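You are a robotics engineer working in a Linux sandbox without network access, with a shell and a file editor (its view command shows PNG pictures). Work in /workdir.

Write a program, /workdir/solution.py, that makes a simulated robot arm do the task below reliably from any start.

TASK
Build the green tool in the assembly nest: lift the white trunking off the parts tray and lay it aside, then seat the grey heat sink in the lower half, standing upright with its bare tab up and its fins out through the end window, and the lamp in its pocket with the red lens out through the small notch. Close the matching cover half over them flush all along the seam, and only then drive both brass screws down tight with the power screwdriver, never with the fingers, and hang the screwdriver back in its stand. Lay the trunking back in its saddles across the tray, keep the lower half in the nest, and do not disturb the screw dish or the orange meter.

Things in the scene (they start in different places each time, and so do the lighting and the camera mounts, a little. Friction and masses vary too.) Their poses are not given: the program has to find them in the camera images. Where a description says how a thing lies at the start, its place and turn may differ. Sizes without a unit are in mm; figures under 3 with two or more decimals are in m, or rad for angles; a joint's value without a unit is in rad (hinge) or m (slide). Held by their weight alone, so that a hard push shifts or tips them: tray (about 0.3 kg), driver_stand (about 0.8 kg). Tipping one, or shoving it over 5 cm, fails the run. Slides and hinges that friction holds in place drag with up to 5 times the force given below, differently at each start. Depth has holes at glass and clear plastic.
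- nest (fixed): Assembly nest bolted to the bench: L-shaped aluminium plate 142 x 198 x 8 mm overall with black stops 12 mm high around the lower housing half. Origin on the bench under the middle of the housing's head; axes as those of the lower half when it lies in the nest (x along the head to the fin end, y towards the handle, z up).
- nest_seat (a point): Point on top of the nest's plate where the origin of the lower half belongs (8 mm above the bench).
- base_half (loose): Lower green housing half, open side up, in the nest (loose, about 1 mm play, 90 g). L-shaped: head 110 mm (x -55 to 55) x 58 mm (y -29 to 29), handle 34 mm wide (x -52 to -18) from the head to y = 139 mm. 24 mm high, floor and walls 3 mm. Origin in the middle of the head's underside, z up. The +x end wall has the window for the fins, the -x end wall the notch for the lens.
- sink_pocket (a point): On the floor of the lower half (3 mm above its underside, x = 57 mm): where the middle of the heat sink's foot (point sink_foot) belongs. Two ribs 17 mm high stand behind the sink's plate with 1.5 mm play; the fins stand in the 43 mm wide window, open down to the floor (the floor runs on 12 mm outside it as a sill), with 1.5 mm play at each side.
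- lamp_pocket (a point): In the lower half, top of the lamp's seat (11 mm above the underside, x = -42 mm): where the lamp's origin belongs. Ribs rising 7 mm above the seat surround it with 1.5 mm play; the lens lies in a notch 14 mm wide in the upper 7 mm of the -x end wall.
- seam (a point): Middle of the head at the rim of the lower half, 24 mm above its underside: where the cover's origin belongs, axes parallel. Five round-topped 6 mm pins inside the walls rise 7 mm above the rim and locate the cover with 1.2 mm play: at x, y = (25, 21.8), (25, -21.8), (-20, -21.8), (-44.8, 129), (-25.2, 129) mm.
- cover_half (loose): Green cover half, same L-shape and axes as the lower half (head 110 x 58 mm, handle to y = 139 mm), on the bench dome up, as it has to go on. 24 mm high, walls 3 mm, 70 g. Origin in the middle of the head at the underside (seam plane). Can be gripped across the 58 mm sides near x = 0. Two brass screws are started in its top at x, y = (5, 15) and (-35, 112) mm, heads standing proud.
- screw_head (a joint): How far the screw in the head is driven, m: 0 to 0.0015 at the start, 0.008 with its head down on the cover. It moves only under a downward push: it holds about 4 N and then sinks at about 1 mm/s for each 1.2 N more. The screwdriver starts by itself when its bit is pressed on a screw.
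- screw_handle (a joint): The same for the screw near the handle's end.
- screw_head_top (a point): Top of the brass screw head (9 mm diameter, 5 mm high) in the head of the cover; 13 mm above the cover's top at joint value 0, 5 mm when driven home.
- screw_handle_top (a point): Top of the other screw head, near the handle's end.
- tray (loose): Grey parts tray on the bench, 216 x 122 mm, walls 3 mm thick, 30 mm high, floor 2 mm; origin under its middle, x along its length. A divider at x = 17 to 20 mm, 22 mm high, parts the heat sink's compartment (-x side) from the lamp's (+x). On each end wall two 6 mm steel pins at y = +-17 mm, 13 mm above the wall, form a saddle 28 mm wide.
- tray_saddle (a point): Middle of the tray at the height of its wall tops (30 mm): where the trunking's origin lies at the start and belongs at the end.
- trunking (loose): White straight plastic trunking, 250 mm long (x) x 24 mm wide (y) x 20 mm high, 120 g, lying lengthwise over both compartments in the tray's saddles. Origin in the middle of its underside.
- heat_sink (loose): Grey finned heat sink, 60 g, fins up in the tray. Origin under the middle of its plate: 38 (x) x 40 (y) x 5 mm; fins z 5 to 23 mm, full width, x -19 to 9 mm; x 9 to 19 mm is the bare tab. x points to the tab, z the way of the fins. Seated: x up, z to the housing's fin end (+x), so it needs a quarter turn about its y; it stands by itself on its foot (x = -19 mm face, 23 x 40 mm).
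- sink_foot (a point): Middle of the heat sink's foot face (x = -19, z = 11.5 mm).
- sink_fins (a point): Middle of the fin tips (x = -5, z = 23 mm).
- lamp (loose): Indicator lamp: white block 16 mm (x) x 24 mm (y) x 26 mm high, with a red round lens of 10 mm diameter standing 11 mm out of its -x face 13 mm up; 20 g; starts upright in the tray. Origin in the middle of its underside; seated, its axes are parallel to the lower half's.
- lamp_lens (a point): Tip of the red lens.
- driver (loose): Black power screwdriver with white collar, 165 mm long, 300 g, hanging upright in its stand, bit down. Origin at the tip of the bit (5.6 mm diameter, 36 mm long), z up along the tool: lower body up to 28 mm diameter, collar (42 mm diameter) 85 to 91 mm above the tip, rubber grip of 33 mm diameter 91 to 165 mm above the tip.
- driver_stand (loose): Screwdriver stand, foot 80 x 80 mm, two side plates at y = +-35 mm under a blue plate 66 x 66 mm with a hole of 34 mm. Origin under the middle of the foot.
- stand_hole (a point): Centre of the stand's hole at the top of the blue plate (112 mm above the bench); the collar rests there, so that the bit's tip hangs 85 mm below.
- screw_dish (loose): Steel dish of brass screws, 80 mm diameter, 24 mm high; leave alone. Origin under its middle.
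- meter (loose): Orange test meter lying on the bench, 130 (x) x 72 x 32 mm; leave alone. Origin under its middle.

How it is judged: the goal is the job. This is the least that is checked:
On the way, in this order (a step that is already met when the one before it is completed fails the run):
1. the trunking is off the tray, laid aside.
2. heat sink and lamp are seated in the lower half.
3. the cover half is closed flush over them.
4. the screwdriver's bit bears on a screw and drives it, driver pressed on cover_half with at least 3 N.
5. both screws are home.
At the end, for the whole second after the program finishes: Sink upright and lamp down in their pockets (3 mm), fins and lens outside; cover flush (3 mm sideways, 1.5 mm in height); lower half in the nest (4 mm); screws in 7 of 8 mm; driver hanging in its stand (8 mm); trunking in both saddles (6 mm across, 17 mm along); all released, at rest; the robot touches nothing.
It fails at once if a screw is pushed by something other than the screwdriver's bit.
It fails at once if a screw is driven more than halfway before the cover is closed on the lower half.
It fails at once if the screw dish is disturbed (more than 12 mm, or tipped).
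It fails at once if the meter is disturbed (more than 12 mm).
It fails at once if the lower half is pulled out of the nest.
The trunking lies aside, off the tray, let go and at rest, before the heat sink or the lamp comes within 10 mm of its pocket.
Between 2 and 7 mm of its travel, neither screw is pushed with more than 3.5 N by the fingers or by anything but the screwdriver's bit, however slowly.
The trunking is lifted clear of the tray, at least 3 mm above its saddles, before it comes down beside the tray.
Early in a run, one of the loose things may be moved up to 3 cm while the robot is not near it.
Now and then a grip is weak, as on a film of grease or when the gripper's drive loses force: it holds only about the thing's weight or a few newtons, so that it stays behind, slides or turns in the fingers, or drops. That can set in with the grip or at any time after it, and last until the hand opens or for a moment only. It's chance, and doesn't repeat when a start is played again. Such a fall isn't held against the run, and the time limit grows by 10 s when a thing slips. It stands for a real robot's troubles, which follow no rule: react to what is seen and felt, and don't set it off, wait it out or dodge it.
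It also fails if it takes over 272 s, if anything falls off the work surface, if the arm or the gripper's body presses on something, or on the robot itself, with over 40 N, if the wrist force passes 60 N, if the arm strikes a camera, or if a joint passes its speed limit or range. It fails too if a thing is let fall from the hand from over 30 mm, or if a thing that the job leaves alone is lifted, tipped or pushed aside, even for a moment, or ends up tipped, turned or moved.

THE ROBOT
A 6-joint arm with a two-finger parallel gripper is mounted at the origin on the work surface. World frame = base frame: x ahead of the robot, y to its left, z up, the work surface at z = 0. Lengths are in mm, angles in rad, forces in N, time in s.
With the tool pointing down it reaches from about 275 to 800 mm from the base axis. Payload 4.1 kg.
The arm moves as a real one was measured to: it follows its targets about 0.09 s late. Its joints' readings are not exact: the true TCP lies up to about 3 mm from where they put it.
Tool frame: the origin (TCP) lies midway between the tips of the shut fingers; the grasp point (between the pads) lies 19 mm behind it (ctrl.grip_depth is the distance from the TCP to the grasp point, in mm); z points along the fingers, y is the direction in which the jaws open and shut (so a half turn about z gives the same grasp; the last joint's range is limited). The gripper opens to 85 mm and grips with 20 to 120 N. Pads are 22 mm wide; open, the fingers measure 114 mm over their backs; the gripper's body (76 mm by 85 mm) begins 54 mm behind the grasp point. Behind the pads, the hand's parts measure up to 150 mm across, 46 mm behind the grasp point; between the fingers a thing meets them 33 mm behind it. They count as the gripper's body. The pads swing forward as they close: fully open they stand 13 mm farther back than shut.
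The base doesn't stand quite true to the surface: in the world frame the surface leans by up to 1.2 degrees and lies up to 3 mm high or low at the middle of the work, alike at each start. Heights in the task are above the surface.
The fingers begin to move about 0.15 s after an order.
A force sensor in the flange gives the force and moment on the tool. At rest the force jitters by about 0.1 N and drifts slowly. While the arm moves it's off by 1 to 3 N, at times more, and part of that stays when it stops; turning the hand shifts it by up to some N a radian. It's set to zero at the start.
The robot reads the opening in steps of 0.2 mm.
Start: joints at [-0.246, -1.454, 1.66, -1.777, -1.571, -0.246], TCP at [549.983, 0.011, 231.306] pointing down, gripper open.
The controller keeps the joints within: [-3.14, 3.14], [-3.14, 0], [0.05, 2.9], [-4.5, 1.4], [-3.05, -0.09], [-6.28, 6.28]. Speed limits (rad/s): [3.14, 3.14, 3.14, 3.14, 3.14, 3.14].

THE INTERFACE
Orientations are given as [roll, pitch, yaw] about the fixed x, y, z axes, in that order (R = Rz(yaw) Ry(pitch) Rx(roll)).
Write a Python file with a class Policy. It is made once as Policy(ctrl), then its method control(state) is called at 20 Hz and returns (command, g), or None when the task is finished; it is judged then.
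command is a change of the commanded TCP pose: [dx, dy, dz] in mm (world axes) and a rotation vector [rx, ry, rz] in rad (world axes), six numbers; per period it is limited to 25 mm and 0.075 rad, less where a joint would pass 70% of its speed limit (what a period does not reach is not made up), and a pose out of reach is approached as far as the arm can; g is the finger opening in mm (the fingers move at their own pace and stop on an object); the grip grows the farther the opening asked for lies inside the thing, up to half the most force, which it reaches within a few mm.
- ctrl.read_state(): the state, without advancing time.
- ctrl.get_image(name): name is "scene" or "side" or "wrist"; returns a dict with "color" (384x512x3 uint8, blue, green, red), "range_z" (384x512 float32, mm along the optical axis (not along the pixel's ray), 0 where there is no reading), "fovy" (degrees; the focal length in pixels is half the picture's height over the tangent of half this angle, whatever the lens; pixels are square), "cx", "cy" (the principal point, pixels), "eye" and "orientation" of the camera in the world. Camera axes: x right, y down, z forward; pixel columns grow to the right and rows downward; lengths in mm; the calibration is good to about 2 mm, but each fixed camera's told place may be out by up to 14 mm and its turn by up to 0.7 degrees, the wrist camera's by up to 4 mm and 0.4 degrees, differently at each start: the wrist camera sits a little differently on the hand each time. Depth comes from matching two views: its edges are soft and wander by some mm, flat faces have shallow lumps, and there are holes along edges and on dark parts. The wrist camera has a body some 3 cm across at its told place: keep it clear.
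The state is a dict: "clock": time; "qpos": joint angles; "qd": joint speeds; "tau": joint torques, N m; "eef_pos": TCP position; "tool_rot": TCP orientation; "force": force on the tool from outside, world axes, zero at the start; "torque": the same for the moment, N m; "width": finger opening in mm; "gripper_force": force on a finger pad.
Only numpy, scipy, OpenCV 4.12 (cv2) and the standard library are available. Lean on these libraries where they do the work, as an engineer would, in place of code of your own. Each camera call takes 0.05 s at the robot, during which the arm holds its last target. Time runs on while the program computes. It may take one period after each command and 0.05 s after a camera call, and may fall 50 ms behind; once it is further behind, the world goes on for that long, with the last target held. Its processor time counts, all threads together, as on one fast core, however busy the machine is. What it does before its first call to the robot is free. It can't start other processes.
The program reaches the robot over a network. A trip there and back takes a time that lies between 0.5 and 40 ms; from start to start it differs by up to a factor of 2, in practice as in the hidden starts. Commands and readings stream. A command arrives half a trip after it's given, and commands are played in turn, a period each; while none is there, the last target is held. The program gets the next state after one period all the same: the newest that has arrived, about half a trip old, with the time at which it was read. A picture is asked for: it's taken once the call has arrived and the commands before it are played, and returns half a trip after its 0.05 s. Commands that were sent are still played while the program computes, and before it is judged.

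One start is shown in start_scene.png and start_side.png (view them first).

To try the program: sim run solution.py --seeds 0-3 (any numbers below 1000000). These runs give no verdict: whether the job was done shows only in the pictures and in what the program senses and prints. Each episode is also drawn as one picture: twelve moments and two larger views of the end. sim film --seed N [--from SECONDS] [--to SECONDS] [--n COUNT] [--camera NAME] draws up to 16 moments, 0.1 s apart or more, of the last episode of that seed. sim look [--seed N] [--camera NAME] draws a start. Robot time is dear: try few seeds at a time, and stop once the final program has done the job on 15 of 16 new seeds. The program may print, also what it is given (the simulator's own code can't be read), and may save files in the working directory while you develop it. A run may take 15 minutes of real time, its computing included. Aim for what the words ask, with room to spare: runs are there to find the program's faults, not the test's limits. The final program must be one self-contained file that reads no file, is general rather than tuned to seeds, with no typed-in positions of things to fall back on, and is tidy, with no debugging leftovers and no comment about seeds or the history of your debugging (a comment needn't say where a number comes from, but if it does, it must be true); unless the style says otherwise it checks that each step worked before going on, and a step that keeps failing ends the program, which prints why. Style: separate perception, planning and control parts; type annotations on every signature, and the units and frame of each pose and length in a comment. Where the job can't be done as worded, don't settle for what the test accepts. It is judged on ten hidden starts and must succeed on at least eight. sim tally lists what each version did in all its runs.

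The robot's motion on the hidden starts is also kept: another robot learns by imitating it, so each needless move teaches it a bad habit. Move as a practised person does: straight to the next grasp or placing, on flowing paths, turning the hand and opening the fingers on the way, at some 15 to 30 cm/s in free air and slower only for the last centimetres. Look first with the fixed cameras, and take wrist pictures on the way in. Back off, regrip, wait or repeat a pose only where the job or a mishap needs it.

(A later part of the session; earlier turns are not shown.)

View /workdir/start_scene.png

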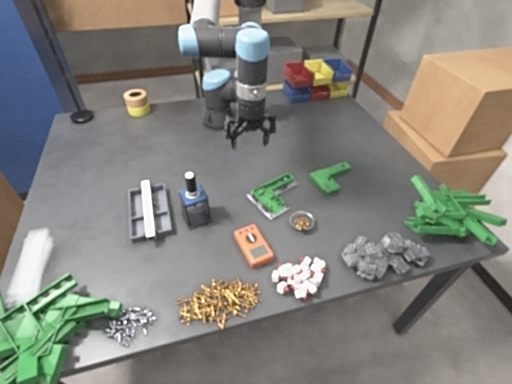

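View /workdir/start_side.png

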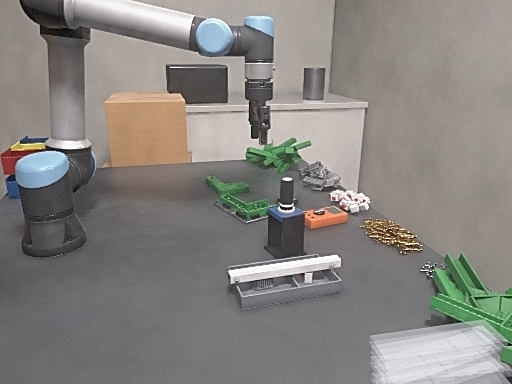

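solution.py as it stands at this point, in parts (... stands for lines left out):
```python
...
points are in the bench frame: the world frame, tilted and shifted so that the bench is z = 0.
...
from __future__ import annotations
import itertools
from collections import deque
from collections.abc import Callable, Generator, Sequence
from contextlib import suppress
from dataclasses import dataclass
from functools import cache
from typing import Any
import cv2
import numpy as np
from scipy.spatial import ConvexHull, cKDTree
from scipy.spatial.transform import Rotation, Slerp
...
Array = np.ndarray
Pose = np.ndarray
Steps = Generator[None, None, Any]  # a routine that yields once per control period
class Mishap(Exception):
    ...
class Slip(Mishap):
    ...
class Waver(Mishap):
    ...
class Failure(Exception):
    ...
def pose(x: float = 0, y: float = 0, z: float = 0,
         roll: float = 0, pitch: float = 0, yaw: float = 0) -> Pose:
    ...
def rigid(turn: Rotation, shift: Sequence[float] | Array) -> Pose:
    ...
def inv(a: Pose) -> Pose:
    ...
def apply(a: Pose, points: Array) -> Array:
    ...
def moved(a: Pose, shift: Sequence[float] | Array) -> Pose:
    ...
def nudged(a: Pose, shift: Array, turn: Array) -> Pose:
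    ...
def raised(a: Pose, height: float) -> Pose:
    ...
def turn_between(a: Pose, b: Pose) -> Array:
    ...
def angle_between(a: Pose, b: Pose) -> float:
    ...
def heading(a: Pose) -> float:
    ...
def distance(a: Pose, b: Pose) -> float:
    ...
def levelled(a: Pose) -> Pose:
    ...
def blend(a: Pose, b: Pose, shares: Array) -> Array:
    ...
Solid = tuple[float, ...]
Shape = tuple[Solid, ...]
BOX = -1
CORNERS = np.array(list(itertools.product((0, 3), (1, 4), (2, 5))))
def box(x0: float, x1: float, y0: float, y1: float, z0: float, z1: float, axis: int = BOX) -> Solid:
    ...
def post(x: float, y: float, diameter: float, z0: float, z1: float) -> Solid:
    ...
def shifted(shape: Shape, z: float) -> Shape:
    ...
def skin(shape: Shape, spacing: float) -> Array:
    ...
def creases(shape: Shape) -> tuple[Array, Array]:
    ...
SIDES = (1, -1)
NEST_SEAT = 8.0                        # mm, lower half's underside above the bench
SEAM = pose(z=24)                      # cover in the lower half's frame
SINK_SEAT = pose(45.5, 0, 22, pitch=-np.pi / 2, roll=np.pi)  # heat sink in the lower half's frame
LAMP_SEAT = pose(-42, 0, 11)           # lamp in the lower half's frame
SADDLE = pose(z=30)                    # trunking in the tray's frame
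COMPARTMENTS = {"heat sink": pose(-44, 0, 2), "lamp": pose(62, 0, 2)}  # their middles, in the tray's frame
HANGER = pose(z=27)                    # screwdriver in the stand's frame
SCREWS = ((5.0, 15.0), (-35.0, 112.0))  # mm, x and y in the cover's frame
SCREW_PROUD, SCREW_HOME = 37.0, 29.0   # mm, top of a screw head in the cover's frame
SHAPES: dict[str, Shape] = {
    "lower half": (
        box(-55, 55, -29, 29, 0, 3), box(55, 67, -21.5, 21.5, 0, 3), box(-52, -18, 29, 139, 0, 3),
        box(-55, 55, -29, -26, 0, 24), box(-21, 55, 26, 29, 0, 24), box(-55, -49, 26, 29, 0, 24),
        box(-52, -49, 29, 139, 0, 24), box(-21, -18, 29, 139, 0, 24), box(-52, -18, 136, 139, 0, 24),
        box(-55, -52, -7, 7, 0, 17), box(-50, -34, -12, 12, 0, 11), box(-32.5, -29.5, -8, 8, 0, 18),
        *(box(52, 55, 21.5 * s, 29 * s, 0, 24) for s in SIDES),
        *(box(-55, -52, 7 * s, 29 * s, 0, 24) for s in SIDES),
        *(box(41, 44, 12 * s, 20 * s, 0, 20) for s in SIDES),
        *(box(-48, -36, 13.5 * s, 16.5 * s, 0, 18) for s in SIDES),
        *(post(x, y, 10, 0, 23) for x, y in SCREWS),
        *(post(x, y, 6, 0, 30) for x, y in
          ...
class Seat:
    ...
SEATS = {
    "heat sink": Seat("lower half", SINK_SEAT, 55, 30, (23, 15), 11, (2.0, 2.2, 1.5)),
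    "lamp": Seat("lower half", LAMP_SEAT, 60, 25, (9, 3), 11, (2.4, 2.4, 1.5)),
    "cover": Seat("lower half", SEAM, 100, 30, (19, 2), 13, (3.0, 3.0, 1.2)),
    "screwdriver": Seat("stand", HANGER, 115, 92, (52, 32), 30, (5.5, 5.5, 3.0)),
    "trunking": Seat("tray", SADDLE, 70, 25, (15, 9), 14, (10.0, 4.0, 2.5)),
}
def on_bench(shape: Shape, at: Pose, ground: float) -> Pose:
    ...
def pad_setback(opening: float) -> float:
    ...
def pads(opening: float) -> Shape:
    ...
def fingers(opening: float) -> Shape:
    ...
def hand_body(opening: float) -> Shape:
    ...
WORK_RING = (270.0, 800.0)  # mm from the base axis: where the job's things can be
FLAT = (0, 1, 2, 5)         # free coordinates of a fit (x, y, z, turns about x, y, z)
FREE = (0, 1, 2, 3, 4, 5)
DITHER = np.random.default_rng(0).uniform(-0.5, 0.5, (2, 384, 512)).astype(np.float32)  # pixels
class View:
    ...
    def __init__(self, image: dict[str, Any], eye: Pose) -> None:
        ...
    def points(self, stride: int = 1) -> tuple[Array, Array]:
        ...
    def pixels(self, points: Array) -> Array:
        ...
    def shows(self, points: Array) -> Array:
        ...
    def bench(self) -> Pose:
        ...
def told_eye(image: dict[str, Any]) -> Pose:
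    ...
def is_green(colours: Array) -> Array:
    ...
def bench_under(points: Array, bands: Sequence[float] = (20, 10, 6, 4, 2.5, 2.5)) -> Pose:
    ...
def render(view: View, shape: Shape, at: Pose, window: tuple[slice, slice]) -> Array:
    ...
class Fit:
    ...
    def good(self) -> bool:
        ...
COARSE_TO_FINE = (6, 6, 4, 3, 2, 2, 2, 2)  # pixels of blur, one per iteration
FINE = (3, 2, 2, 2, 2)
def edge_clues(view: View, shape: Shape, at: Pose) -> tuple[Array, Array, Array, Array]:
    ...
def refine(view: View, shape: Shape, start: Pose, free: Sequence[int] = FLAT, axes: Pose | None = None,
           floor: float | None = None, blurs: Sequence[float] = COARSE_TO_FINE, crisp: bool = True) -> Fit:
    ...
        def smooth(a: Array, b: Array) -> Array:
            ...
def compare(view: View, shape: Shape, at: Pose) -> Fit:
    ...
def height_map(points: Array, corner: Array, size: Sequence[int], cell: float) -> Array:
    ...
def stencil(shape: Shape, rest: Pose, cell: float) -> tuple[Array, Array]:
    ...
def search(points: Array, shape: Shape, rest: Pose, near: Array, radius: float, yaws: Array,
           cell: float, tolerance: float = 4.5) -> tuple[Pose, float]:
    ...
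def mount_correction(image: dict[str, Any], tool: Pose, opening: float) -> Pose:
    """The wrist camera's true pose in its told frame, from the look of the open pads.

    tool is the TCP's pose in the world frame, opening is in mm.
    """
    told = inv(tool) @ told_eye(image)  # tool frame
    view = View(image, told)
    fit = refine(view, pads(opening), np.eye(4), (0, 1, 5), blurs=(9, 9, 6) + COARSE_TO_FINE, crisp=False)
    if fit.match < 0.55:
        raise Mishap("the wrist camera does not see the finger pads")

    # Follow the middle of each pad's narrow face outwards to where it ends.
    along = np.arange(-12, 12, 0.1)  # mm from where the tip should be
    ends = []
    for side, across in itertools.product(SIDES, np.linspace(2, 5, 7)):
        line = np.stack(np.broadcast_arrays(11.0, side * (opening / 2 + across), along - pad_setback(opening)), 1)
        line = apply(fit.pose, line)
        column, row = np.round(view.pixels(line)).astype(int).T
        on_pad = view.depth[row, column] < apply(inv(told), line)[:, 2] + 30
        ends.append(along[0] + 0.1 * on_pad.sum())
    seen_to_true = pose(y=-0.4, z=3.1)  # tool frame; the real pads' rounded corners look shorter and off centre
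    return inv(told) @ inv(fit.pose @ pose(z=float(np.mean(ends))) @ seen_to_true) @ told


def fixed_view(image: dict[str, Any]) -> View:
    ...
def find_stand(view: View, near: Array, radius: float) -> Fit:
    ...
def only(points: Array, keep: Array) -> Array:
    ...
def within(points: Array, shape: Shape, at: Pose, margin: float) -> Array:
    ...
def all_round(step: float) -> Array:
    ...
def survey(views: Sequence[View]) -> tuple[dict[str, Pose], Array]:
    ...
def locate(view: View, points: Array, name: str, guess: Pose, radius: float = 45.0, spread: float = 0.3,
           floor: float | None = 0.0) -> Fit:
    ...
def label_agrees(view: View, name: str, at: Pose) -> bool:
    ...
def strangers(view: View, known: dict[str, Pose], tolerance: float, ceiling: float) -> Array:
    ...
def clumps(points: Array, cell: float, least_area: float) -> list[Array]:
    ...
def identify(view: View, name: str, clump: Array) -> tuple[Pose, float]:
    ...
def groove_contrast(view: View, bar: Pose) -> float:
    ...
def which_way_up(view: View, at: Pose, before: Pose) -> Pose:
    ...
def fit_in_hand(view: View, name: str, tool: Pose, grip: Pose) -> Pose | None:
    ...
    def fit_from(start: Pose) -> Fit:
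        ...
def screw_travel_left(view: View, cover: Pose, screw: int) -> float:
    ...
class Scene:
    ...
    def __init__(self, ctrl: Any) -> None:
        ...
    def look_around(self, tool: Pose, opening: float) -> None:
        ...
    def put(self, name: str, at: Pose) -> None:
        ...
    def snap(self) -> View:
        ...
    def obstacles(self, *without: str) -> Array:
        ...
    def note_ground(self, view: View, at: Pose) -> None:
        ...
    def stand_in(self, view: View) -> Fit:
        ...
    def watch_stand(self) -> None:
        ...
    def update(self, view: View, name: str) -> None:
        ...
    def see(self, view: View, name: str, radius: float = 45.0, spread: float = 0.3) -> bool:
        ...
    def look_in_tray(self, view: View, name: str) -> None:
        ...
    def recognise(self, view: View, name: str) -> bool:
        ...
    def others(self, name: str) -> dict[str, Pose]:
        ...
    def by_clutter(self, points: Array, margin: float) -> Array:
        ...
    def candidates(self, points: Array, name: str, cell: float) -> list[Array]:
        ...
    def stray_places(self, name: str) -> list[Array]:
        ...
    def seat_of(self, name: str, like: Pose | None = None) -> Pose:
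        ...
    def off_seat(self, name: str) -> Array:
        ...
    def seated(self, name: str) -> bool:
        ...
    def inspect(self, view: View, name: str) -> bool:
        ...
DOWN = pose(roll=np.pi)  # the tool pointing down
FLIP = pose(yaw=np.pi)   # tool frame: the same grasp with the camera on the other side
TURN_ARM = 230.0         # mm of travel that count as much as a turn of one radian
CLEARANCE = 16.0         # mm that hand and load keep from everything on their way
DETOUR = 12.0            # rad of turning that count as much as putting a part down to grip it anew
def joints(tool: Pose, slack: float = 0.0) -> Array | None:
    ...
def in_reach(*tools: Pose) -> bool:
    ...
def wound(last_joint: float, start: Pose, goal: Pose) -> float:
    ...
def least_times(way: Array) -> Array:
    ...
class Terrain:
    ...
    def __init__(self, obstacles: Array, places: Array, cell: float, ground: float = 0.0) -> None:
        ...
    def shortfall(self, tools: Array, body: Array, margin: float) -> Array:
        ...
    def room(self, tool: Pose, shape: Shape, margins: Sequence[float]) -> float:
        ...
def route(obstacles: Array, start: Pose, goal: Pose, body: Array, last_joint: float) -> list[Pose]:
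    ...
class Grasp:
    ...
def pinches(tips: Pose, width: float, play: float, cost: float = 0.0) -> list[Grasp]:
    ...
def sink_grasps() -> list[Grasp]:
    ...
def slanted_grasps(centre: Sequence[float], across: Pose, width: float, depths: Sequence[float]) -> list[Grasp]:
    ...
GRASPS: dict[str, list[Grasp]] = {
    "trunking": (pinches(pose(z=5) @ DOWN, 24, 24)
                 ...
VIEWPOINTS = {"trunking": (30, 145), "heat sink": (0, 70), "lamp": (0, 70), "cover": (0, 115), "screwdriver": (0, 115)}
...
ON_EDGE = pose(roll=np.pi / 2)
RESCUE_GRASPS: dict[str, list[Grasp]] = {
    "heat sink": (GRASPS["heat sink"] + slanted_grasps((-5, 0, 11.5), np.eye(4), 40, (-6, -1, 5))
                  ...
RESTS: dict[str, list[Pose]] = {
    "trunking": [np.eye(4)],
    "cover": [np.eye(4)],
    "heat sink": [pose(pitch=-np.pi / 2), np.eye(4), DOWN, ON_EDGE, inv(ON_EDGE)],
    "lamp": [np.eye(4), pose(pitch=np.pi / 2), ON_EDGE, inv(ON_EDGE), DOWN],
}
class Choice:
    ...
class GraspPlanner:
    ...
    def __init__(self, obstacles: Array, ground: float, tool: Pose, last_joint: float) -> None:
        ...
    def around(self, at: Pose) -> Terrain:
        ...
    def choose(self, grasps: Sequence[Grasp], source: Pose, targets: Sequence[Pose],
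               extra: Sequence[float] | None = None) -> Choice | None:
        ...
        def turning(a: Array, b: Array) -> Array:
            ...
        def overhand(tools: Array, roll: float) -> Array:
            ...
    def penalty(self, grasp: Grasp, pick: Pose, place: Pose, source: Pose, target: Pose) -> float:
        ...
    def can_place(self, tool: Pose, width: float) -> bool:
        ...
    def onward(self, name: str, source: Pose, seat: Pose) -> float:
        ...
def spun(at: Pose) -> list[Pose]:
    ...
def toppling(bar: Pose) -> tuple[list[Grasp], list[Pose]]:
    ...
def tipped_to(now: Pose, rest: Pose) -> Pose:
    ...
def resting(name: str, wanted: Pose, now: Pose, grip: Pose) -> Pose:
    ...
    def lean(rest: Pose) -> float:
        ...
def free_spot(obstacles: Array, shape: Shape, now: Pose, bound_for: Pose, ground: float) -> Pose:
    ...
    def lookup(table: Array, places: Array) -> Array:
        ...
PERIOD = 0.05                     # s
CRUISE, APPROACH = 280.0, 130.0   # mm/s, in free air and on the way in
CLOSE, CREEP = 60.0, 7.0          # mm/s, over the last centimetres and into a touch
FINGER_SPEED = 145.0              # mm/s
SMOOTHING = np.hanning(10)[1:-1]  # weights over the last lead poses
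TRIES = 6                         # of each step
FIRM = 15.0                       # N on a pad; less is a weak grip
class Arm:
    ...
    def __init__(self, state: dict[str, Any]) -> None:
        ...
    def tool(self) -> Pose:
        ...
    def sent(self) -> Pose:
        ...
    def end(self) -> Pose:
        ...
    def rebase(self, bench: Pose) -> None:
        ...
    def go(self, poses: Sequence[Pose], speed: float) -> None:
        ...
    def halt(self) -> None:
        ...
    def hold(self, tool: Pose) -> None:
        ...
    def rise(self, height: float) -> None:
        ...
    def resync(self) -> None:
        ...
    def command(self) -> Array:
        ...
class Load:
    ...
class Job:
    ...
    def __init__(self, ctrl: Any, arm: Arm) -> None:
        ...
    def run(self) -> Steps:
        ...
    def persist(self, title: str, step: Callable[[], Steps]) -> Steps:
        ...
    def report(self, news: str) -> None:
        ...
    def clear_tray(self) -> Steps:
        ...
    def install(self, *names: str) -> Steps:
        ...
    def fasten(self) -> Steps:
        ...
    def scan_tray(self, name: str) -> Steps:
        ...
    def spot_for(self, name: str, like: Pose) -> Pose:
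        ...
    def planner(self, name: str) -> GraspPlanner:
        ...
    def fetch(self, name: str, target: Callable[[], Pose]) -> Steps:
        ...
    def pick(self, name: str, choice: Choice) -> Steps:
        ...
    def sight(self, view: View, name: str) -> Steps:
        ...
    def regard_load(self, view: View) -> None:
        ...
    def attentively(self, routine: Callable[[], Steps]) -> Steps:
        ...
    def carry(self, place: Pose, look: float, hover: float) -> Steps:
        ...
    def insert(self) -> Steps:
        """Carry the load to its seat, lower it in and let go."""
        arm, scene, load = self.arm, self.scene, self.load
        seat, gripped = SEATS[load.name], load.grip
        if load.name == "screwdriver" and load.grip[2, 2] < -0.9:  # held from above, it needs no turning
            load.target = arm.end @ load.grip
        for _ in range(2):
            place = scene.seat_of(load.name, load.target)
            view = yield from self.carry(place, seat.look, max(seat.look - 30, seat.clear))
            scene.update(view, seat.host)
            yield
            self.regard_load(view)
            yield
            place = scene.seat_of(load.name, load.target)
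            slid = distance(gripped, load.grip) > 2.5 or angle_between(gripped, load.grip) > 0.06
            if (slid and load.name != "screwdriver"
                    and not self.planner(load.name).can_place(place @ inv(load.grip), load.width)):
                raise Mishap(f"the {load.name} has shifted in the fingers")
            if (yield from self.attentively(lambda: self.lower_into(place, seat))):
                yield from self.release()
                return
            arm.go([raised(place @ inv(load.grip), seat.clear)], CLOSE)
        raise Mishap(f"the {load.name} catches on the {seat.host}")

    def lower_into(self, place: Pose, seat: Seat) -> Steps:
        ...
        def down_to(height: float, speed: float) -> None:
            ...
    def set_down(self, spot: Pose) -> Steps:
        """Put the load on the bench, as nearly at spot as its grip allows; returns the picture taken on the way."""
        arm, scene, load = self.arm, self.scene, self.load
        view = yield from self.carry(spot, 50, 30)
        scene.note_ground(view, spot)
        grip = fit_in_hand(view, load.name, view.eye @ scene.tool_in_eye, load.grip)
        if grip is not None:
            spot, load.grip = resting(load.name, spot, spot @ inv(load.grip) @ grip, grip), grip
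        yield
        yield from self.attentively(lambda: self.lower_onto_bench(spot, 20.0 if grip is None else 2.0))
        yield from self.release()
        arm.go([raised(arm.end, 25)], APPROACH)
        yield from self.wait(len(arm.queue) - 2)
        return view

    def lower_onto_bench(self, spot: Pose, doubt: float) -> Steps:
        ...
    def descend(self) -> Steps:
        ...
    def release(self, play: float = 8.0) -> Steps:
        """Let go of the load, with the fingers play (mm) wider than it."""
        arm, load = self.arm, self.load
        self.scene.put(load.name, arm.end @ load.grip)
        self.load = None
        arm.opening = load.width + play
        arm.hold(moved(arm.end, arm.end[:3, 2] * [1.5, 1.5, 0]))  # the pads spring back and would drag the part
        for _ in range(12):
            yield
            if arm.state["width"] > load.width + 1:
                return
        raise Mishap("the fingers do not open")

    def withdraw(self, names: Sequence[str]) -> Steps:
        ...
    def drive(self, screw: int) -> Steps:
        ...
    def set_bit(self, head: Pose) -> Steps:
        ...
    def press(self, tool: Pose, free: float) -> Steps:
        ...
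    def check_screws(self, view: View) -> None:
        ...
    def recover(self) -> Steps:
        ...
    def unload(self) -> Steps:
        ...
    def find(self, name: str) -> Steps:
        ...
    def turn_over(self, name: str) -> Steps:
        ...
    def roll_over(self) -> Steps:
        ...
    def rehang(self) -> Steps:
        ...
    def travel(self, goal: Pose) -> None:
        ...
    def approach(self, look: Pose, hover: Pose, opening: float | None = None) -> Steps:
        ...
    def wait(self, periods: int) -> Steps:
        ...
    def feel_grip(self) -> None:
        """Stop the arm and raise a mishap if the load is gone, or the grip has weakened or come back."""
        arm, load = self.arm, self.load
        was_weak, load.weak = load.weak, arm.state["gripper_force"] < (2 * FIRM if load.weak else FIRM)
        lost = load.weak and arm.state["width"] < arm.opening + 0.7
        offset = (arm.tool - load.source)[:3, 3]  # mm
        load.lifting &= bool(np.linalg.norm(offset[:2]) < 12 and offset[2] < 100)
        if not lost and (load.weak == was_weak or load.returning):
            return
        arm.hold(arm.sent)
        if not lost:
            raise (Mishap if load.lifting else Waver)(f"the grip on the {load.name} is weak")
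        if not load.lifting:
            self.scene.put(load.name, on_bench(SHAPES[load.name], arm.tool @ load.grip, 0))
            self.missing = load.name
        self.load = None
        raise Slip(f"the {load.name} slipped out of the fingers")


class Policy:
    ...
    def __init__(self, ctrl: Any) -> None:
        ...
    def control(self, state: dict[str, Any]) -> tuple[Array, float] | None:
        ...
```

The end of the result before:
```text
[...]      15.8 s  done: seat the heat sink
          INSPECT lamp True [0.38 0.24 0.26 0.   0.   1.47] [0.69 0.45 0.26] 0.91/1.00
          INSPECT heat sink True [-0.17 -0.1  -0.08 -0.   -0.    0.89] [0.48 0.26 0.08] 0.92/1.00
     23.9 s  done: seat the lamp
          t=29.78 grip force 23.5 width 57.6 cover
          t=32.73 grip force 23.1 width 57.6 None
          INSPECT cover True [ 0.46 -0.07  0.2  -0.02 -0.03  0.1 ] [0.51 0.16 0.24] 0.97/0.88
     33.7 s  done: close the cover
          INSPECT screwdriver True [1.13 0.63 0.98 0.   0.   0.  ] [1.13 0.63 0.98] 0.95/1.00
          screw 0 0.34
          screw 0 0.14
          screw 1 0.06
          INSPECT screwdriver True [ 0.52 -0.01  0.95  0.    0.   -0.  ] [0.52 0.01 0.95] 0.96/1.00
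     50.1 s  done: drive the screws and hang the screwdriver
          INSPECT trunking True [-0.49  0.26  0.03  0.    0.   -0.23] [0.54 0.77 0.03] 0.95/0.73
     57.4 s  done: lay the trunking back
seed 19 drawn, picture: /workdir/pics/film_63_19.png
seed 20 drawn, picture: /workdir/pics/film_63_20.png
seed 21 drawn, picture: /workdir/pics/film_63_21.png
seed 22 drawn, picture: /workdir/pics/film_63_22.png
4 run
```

```bash
cd /workdir && python3 - <<'E'
exec(open('dev/ed.py').read())
d=F('d_ctrl.py')
d.r('''        arm, scene, load = self.arm, self.scene, self.load
        if load.lifting:''','''        arm, load = self.arm, self.load
        if load.lifting:''')
d.r("[1.5, 1.5, 0]))  # the pads spring back and would drag the part","[1.1, 1.1, 0]))  # mm; opening pads swing back and drag the part")
F('b_perc.py').r("# tool frame; the real pads' rounded corners look shorter and off centre","# mm, tool frame: makes up for this measurement's steady error")
E
cat src/a_head.py src/b_perc.py src/c_plan.py src/d_ctrl.py > solution.py; python3 -m pyflakes solution.py; awk 'length>120{print FNR": "length}' solution.py; grep -n -i "seed\|debug\|open(\|pickle\|todo" solution.py; sed -n 1,12p solution.py; sed -n 168,262p solution.py; sed -n 1056,1200p solution.py
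```

```text
"""Builds the green tool in its assembly nest.

Parts of this file: geometry and part models, perception, planning, control.

Units: mm, rad, N, s. A pose is a 4x4 matrix. Unless a comment says otherwise, poses and
points are in the bench frame: the world frame, tilted and shifted so that the bench is z = 0.
"""
from __future__ import annotations

import itertools
from collections import deque
from collections.abc import Callable, Generator, Sequence
    solids = np.array(shape)
    spacing = np.ptp(solids[:, :6].reshape(-1, 3), axis=0).max() / 50 + 1
    points, axes = [np.zeros((0, 3))], [np.zeros(0, int)]
    for solid, k, i, j in itertools.product(solids[solids[:, 6] == BOX], range(3), (0, 3), (0, 3)):
        line = np.zeros((int((solid[k + 3] - solid[k]) / spacing), 3))
        line[:, k] = np.linspace(solid[k], solid[k + 3], len(line) + 2)[1:-1]
        line[:, (k + 1) % 3], line[:, (k + 2) % 3] = solid[(k + 1) % 3 + i], solid[(k + 2) % 3 + j]
        points.append(line)
        axes.append(np.full(len(line), k))
    points, axes = np.concatenate(points), np.concatenate(axes)
    probes = (points[:, None] + 0.2 * np.array(list(itertools.product((-1, 1), repeat=3))))[:, :, None]
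    filled = np.all((probes > solids[:, :3]) & (probes < solids[:, 3:6]), 3).any(2).sum(1)
    return points[filled == 2], np.eye(3)[axes[filled == 2]]


SIDES = (1, -1)
NEST_SEAT = 8.0                        # mm, lower half's underside above the bench
SEAM = pose(z=24)                      # cover in the lower half's frame
SINK_SEAT = pose(45.5, 0, 22, pitch=-np.pi / 2, roll=np.pi)  # heat sink in the lower half's frame
LAMP_SEAT = pose(-42, 0, 11)           # lamp in the lower half's frame
SADDLE = pose(z=30)                    # trunking in the tray's frame
COMPARTMENTS = {"heat sink": pose(-44, 0, 2), "lamp": pose(62, 0, 2)}  # their middles, in the tray's frame
HANGER = pose(z=27)                    # screwdriver in the stand's frame
SCREWS = ((5.0, 15.0), (-35.0, 112.0))  # mm, x and y in the cover's frame
SCREW_PROUD, SCREW_HOME = 37.0, 29.0   # mm, top of a screw head in the cover's frame

SHAPES: dict[str, Shape] = {
    "lower half": (
        box(-55, 55, -29, 29, 0, 3), box(55, 67, -21.5, 21.5, 0, 3), box(-52, -18, 29, 139, 0, 3),
        box(-55, 55, -29, -26, 0, 24), box(-21, 55, 26, 29, 0, 24), box(-55, -49, 26, 29, 0, 24),
        box(-52, -49, 29, 139, 0, 24), box(-21, -18, 29, 139, 0, 24), box(-52, -18, 136, 139, 0, 24),
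        box(-55, -52, -7, 7, 0, 17), box(-50, -34, -12, 12, 0, 11), box(-32.5, -29.5, -8, 8, 0, 18),
        *(box(52, 55, 21.5 * s, 29 * s, 0, 24) for s in SIDES),
        *(box(-55, -52, 7 * s, 29 * s, 0, 24) for s in SIDES),
        *(box(41, 44, 12 * s, 20 * s, 0, 20) for s in SIDES),
        *(box(-48, -36, 13.5 * s, 16.5 * s, 0, 18) for s in SIDES),
        *(post(x, y, 10, 0, 23) for x, y in SCREWS),
        *(post(x, y, 6, 0, 30) for x, y in
          ((25, 21.8), (25, -21.8), (-20, -21.8), (-44.8, 129), (-25.2, 129)))),
    "nest": (
        box(-69, 73, -43, 43, 0, 8), box(-69, -3, 43, 155, 0, 8), box(-64, -56, -20, 20, 8, 20),
        box(-45, -15, -38, -30, 8, 20), box(15, 45, -38, -30, 8, 20), box(10, 45, 30, 38, 8, 20),
        box(-61, -53, 75, 105, 8, 20), box(-17, -9, 75, 105, 8, 20), box(-46, -24, 140, 148, 8, 20)),
    "cover": (box(-55, 55, -29, 29, 0, 24), box(-52, -18, 29, 139, 0, 24),
              *(post(x, y, 9, 31, 36.5) for x, y in SCREWS)),
    "tray": (
        box(-108, 108, -61, 61, 0, 2), box(17, 20, -61, 61, 0, 22),
        *(box(-108, 108, 58 * s, 61 * s, 0, 30) for s in SIDES),
        *(box(105 * s, 108 * s, -61, 61, 0, 30) for s in SIDES),
        *(post(106.5 * s, 17 * t, 6, 30, 43) for s in SIDES for t in SIDES)),
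    "trunking": (box(-125, 125, -12, 12, 0, 20),),
    "heat sink": (box(-19, 19, -20, 20, 0, 5),
                  *(box(-19, 9, y - 1, y + 1, 5, 23) for y in np.linspace(-19, 19, 9))),
    "lamp": (box(-8, 8, -12, 12, 0, 26), box(-16, -8, -4.8, 4.8, 8.2, 17.8, axis=0),
             box(-18.6, -16, -3.2, 3.2, 9.8, 16.2, axis=0)),
    "screwdriver": (post(0, 0, 5.6, 0, 36), post(0, 0, 18, 36, 50), post(0, 0, 27, 50, 85),
                    post(0, 0, 41, 85, 91), post(0, 0, 31.6, 91, 165), post(0, 0, 34, 100, 104)),
    "stand": (
        box(-40, 40, -40, 40, 0, 4),
        *(box(-33, 33, 33 * s, 37 * s, 0, 112) for s in SIDES),
        *(box(-33, 33, 15 * s, 33 * s, 106, 112) for s in SIDES),
        *(box(15 * s, 33 * s, -15, 15, 106, 112) for s in SIDES)),
}
SHAPES["stand and screwdriver"] = SHAPES["stand"] + shifted(SHAPES["screwdriver"], HANGER[2, 3])
SHAPES["tray and trunking"] = SHAPES["tray"] + shifted(SHAPES["trunking"], SADDLE[2, 3])


@dataclass(frozen=True)
class Seat:
    """Where a part belongs, and how it goes in. Heights are in mm above the seated pose."""
    host: str
    pose: Pose                  # the part in the host's frame
    look: float                 # height of the last picture
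    clear: float                # height down to which the part may still move sideways
    tight: tuple[float, float]  # heights between which it could catch on the host
    speed: float                # mm/s there
    play: tuple[float, ...]     # mm along the host's axes by which it may end up off its seat


SEATS = {
    "heat sink": Seat("lower half", SINK_SEAT, 55, 30, (23, 15), 11, (2.0, 2.2, 1.5)),
    "lamp": Seat("lower half", LAMP_SEAT, 60, 25, (9, 3), 11, (2.4, 2.4, 1.5)),
    "cover": Seat("lower half", SEAM, 100, 30, (19, 2), 13, (3.0, 3.0, 1.2)),
    "screwdriver": Seat("stand", HANGER, 115, 92, (52, 32), 30, (5.5, 5.5, 3.0)),
    "trunking": Seat("tray", SADDLE, 70, 25, (15, 9), 14, (10.0, 4.0, 2.5)),
}


def on_bench(shape: Shape, at: Pose, ground: float) -> Pose:
    """A shape's pose, raised or lowered until it touches the bench, whose height (mm) is ground."""
    return raised(at, ground - float(apply(at, skin(shape, 20))[:, 2].min()))


def pad_setback(opening: float) -> float:
    """How far (mm) the finger tips stand behind the TCP at this opening (mm)."""
# ======================================================================================
# Planning
# ======================================================================================

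DOWN = pose(roll=np.pi)  # the tool pointing down
FLIP = pose(yaw=np.pi)   # tool frame: the same grasp with the camera on the other side
TURN_ARM = 230.0         # mm of travel that count as much as a turn of one radian
CLEARANCE = 16.0         # mm that hand and load keep from everything on their way
DETOUR = 12.0            # rad of turning that count as much as putting a part down to grip it anew


def joints(tool: Pose, slack: float = 0.0) -> Array | None:
    """Joint angles (rad) for a TCP pose, or None unless it is in reach with slack (mm) to spare."""
    upper_arm, forearm, shoulder, offset, wrist, hand = 425.0, 392.0, 163.0, 134.0, 100.0, 273.6  # mm
    centre = tool[:3, 3] - hand * tool[:3, 2]
    radius = float(np.hypot(*centre[:2]))
    if radius < 200 + slack:
        return None
    base = np.arctan2(centre[1], centre[0]) - np.arcsin(offset / radius)
    outward, across = np.array([np.cos(base), np.sin(base), 0]), np.array([-np.sin(base), np.cos(base), 0])
    link = np.cross(tool[:3, 2], across)
    if np.linalg.norm(link) < 0.4:
        return None
    link /= np.linalg.norm(link)
    r, h = (centre - wrist * link) @ outward, (centre - wrist * link)[2] - shoulder
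    if r < 130 + slack or not 210 + slack < np.hypot(r, h) < 808 - slack or h + shoulder < 90 + slack:
        return None
    elbow = np.arccos((r * r + h * h - upper_arm ** 2 - forearm ** 2) / (2 * upper_arm * forearm))
    lift = -np.arctan2(h, r) - np.arctan2(forearm * np.sin(elbow), upper_arm + forearm * np.cos(elbow))
    first = -np.pi / 2 - np.arctan2(link[2], link @ outward) - lift - elbow
    last = np.arctan2(np.cross(link, tool[:3, 0]) @ tool[:3, 2], link @ tool[:3, 0])
    if not -4.35 < first < 1.25 or lift < -3.0:
        return None
    return np.array([base, lift, elbow, first, -np.arccos(tool[:3, 2] @ across), last])


def in_reach(*tools: Pose) -> bool:
    """Whether the arm reaches these TCP poses with some room to spare."""
    return all(joints(tool, slack=25) is not None for tool in tools)


def wound(last_joint: float, start: Pose, goal: Pose) -> float:
    """The last joint's angle (rad), last_joint now, after the hand has turned the short way from start to goal."""
    for angles in map(joints, blend(start, goal, np.linspace(0, 1, 4))):
        if angles is not None:
            last_joint += float(np.angle(np.exp(1j * (angles[5] - last_joint))))
    return last_joint


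def least_times(way: Array) -> Array:
    """The time (s) that each leg of a way through TCP poses needs for the joints to stay well within their speed."""
    angles = [joints(tool) for tool in way]
    return np.array([0.0 if a is None or b is None else np.abs(np.angle(np.exp(1j * (b - a)))).max() / 1.7
                     for a, b in itertools.pairwise(angles)])


class Terrain:
    """Height map of the obstacles around some places."""

    def __init__(self, obstacles: Array, places: Array, cell: float, ground: float = 0.0) -> None:
        """obstacles are points and places are x, y (mm); cell and the bench's height, ground, are in mm."""
        self.cell = cell
        self.corner = places.min(0) - 330
        size = ((np.ptp(places, axis=0) + 660) / cell).astype(int)
        self.top = np.maximum(height_map(obstacles, self.corner, size, cell), np.float32(ground))
        self.grown: dict[float, Array] = {}

    def shortfall(self, tools: Array, body: Array, margin: float) -> Array:
        """How far (mm) each tool pose must rise for the body's points (mm, tool frame) to keep a margin (mm)."""
        if margin not in self.grown:
            disc = cv2.getStructuringElement(cv2.MORPH_ELLIPSE, (2 * round(margin / self.cell) + 1,) * 2)
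            self.grown[margin] = cv2.dilate(self.top, disc) + margin
        x, y, z = np.moveaxis(tools[:, :3, :3] @ body.T + tools[:, :3, 3:], 1, 0)
        i = np.clip((x - self.corner[0]) / self.cell, 0, self.top.shape[0] - 1).astype(int)
        j = np.clip((y - self.corner[1]) / self.cell, 0, self.top.shape[1] - 1).astype(int)
        return (self.grown[margin][i, j] - z).max(1)

    def room(self, tool: Pose, shape: Shape, margins: Sequence[float]) -> float:
        """The largest of the rising margins (mm) that a shape (tool frame) keeps; 0 if none."""
        body = skin(shape, 8 if margins[-1] > 5 else 3)
        clear = itertools.takewhile(lambda m: self.shortfall(tool[None], body, m)[0] <= 0, margins)
        return max(clear, default=0.0)


def route(obstacles: Array, start: Pose, goal: Pose, body: Array, last_joint: float) -> list[Pose]:
    """TCP poses on a short, low arc from start to goal on which the body's points (mm, tool frame) clear all.

    The hand turns the long way round if the last joint, now at last_joint (rad), would run out of range.
    """
    winding = wound(last_joint, start, goal)
    unwind = -np.copysign(2 * np.pi, winding) if abs(winding) > 5.8 else 0.0  # rad
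    terrain = Terrain(obstacles, np.array([start[:2, 3], goal[:2, 3]]), 4.0)
    way = goal[:2, 3] - start[:2, 3]
    span = float(np.linalg.norm(way))
    sideways = np.array([-way[1], way[0]]) / max(span, 1)
    shares = np.linspace(0, 1, int(max(span, TURN_ARM * (angle_between(start, goal) + abs(unwind))) / 20) + 5)
    hump = 4 * shares * (1 - shares)
    best, least = None, np.inf
    for bow, early in itertools.product((0, 50, -50, 100, -100, 160, -160), (0, 0.22, -0.22)):
        poses = blend(start, goal, shares)
        turned = shares + early * hump  # the turn may run ahead of the travel, or behind
        poses[:, :3, :3] = blend(start, goal, turned)[:, :3, :3] @ Rotation.from_euler("z", unwind * turned).as_matrix()
        poses[:, :2, 3] += np.outer(bow * hump, sideways)  # mm to the side
        lift = np.maximum(terrain.shortfall(poses, body, CLEARANCE), 0)
        need = poses[:, 2, 3] + np.maximum(lift, np.maximum(np.r_[lift[1:], 0], np.r_[0, lift[:-1]]))
        roof = np.sort(ConvexHull(np.r_[np.c_[shares, need], [[0.5, -1e5]]]).vertices)[:-1]
        poses[:, 2, 3] = np.interp(shares, shares[roof], need[roof]) + min(0.05 * span, 20) * hump
        poses = np.array([start, *poses, goal])
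        climb = poses[:, 2, 3].max() - max(start[2, 3], goal[2, 3])  # mm
        effort = np.linalg.norm(np.diff(poses[:, :3, 3], axis=0), axis=1).sum() + climb
        if effort < least - 15 and all(joints(p) is not None for p in poses[2:]):
            best, least = list(poses[1:]), effort
        if least < distance(start, goal) + 60:
            break
    if best is None:
        raise Mishap("there is no way to the next pose within the arm's reach")
    return best


@dataclass(frozen=True, eq=False)
class Grasp:
    """A way to hold a part."""
    tool: Pose        # TCP in the part's frame
    width: float      # mm, the part between the pads
    opening: float    # mm, on the way in
    cost: float = 0.0  # how much less it is liked, in rad of turning


def pinches(tips: Pose, width: float, play: float, cost: float = 0.0) -> list[Grasp]:
    """Both ways to grip a width (mm) with the finger tips at a pose in the part's frame.

    play (mm) is how much wider the fingers are on the way in.
    """
    tool = tips @ pose(z=pad_setback(width))
    return [Grasp(tool, width, width + play, cost), Grasp(tool @ FLIP, width, width + play, cost)]


def sink_grasps() -> list[Grasp]:
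    """Across the fins, with the hand leaning out of the window and the pads just over the end wall."""
    grasps = []
    for lean in np.radians([0, 30, 37, 45, 52, 60]):
        x = max(50 + 11 * np.cos(lean), 56) if lean else 55  # mm, lower half's frame
        z = 24 + (3 - (x - 55) * np.sin(lean)) / np.cos(lean)
        grasps += pinches(inv(SINK_SEAT) @ pose(x, 0, z, pitch=lean) @ DOWN, 40, 16,
                          abs(lean - np.pi / 4) if lean else 0)
```

```bash
cd /workdir && python3 - <<'E'
exec(open('dev/ed.py').read())
F('a_head.py').r('SHAPES: dict[str, Shape] = {','# The parts\' shapes: mm, each in its own frame.\nSHAPES: dict[str, Shape] = {')
E
cat src/a_head.py src/b_perc.py src/c_plan.py src/d_ctrl.py > solution.py; md5sum solution.py; sim run solution.py --seeds 100-103
```

```text
7ea8068721df79bf68c89840d7ff59d3  solution.py
seed 100: ran (60.68 s, 0.43 s of it while the program computed)
  peaks (forces smoothed over 0.04 s; joint_speed as a share of its limit): {'wrist_N': 27.19, 'joint_speed': 0.4}
  printed:
      6.7 s  done: lay the trunking aside
     15.6 s  done: seat the heat sink
     23.2 s  done: seat the lamp
     33.3 s  done: close the cover
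     50.1 s  done: drive the screws and hang the screwdriver
     59.0 s  done: lay the trunking back
seed 101: ran (58.52 s, 0.24 s of it while the program computed)
  peaks (forces smoothed over 0.04 s; joint_speed as a share of its limit): {'wrist_N': 28.74, 'joint_speed': 0.5}
  printed:
      6.3 s  done: lay the trunking aside
     15.1 s  done: seat the heat sink
     22.6 s  done: seat the lamp
     32.7 s  done: close the cover
     49.0 s  done: drive the screws and hang the screwdriver
     56.8 s  done: lay the trunking back
seed 102: ran (69.0 s, 0.29 s of it while the program computed)
  peaks (forces smoothed over 0.04 s; joint_speed as a share of its limit): {'wrist_N': 24.23, 'joint_speed': 0.41}
  printed:
      6.7 s  done: lay the trunking aside
     15.7 s  done: seat the heat sink
     23.6 s  done: seat the lamp
     32.8 s  done: close the cover
     41.7 s  mishap: the grip on the screwdriver is too weak to push with
     59.5 s  done: drive the screws and hang the screwdriver
     67.3 s  done: lay the trunking back
seed 103: ran (60.96 s, 0.29 s of it while the program computed)
  peaks (forces smoothed over 0.04 s; joint_speed as a share of its limit): {'wrist_N': 27.63, 'joint_speed': 0.43}
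  printed:
      6.7 s  done: lay the trunking aside
     15.9 s  done: seat the heat sink
     24.8 s  done: seat the lamp
     34.1 s  done: close the cover
     51.4 s  done: drive the screws and hang the screwdriver
     59.2 s  done: lay the trunking back
seed 100 drawn, picture: /workdir/pics/film_67_100.png
seed 101 drawn, picture: /workdir/pics/film_67_101.png
seed 102 drawn, picture: /workdir/pics/film_67_102.png
seed 103 drawn, picture: /workdir/pics/film_67_103.png
4 run
```

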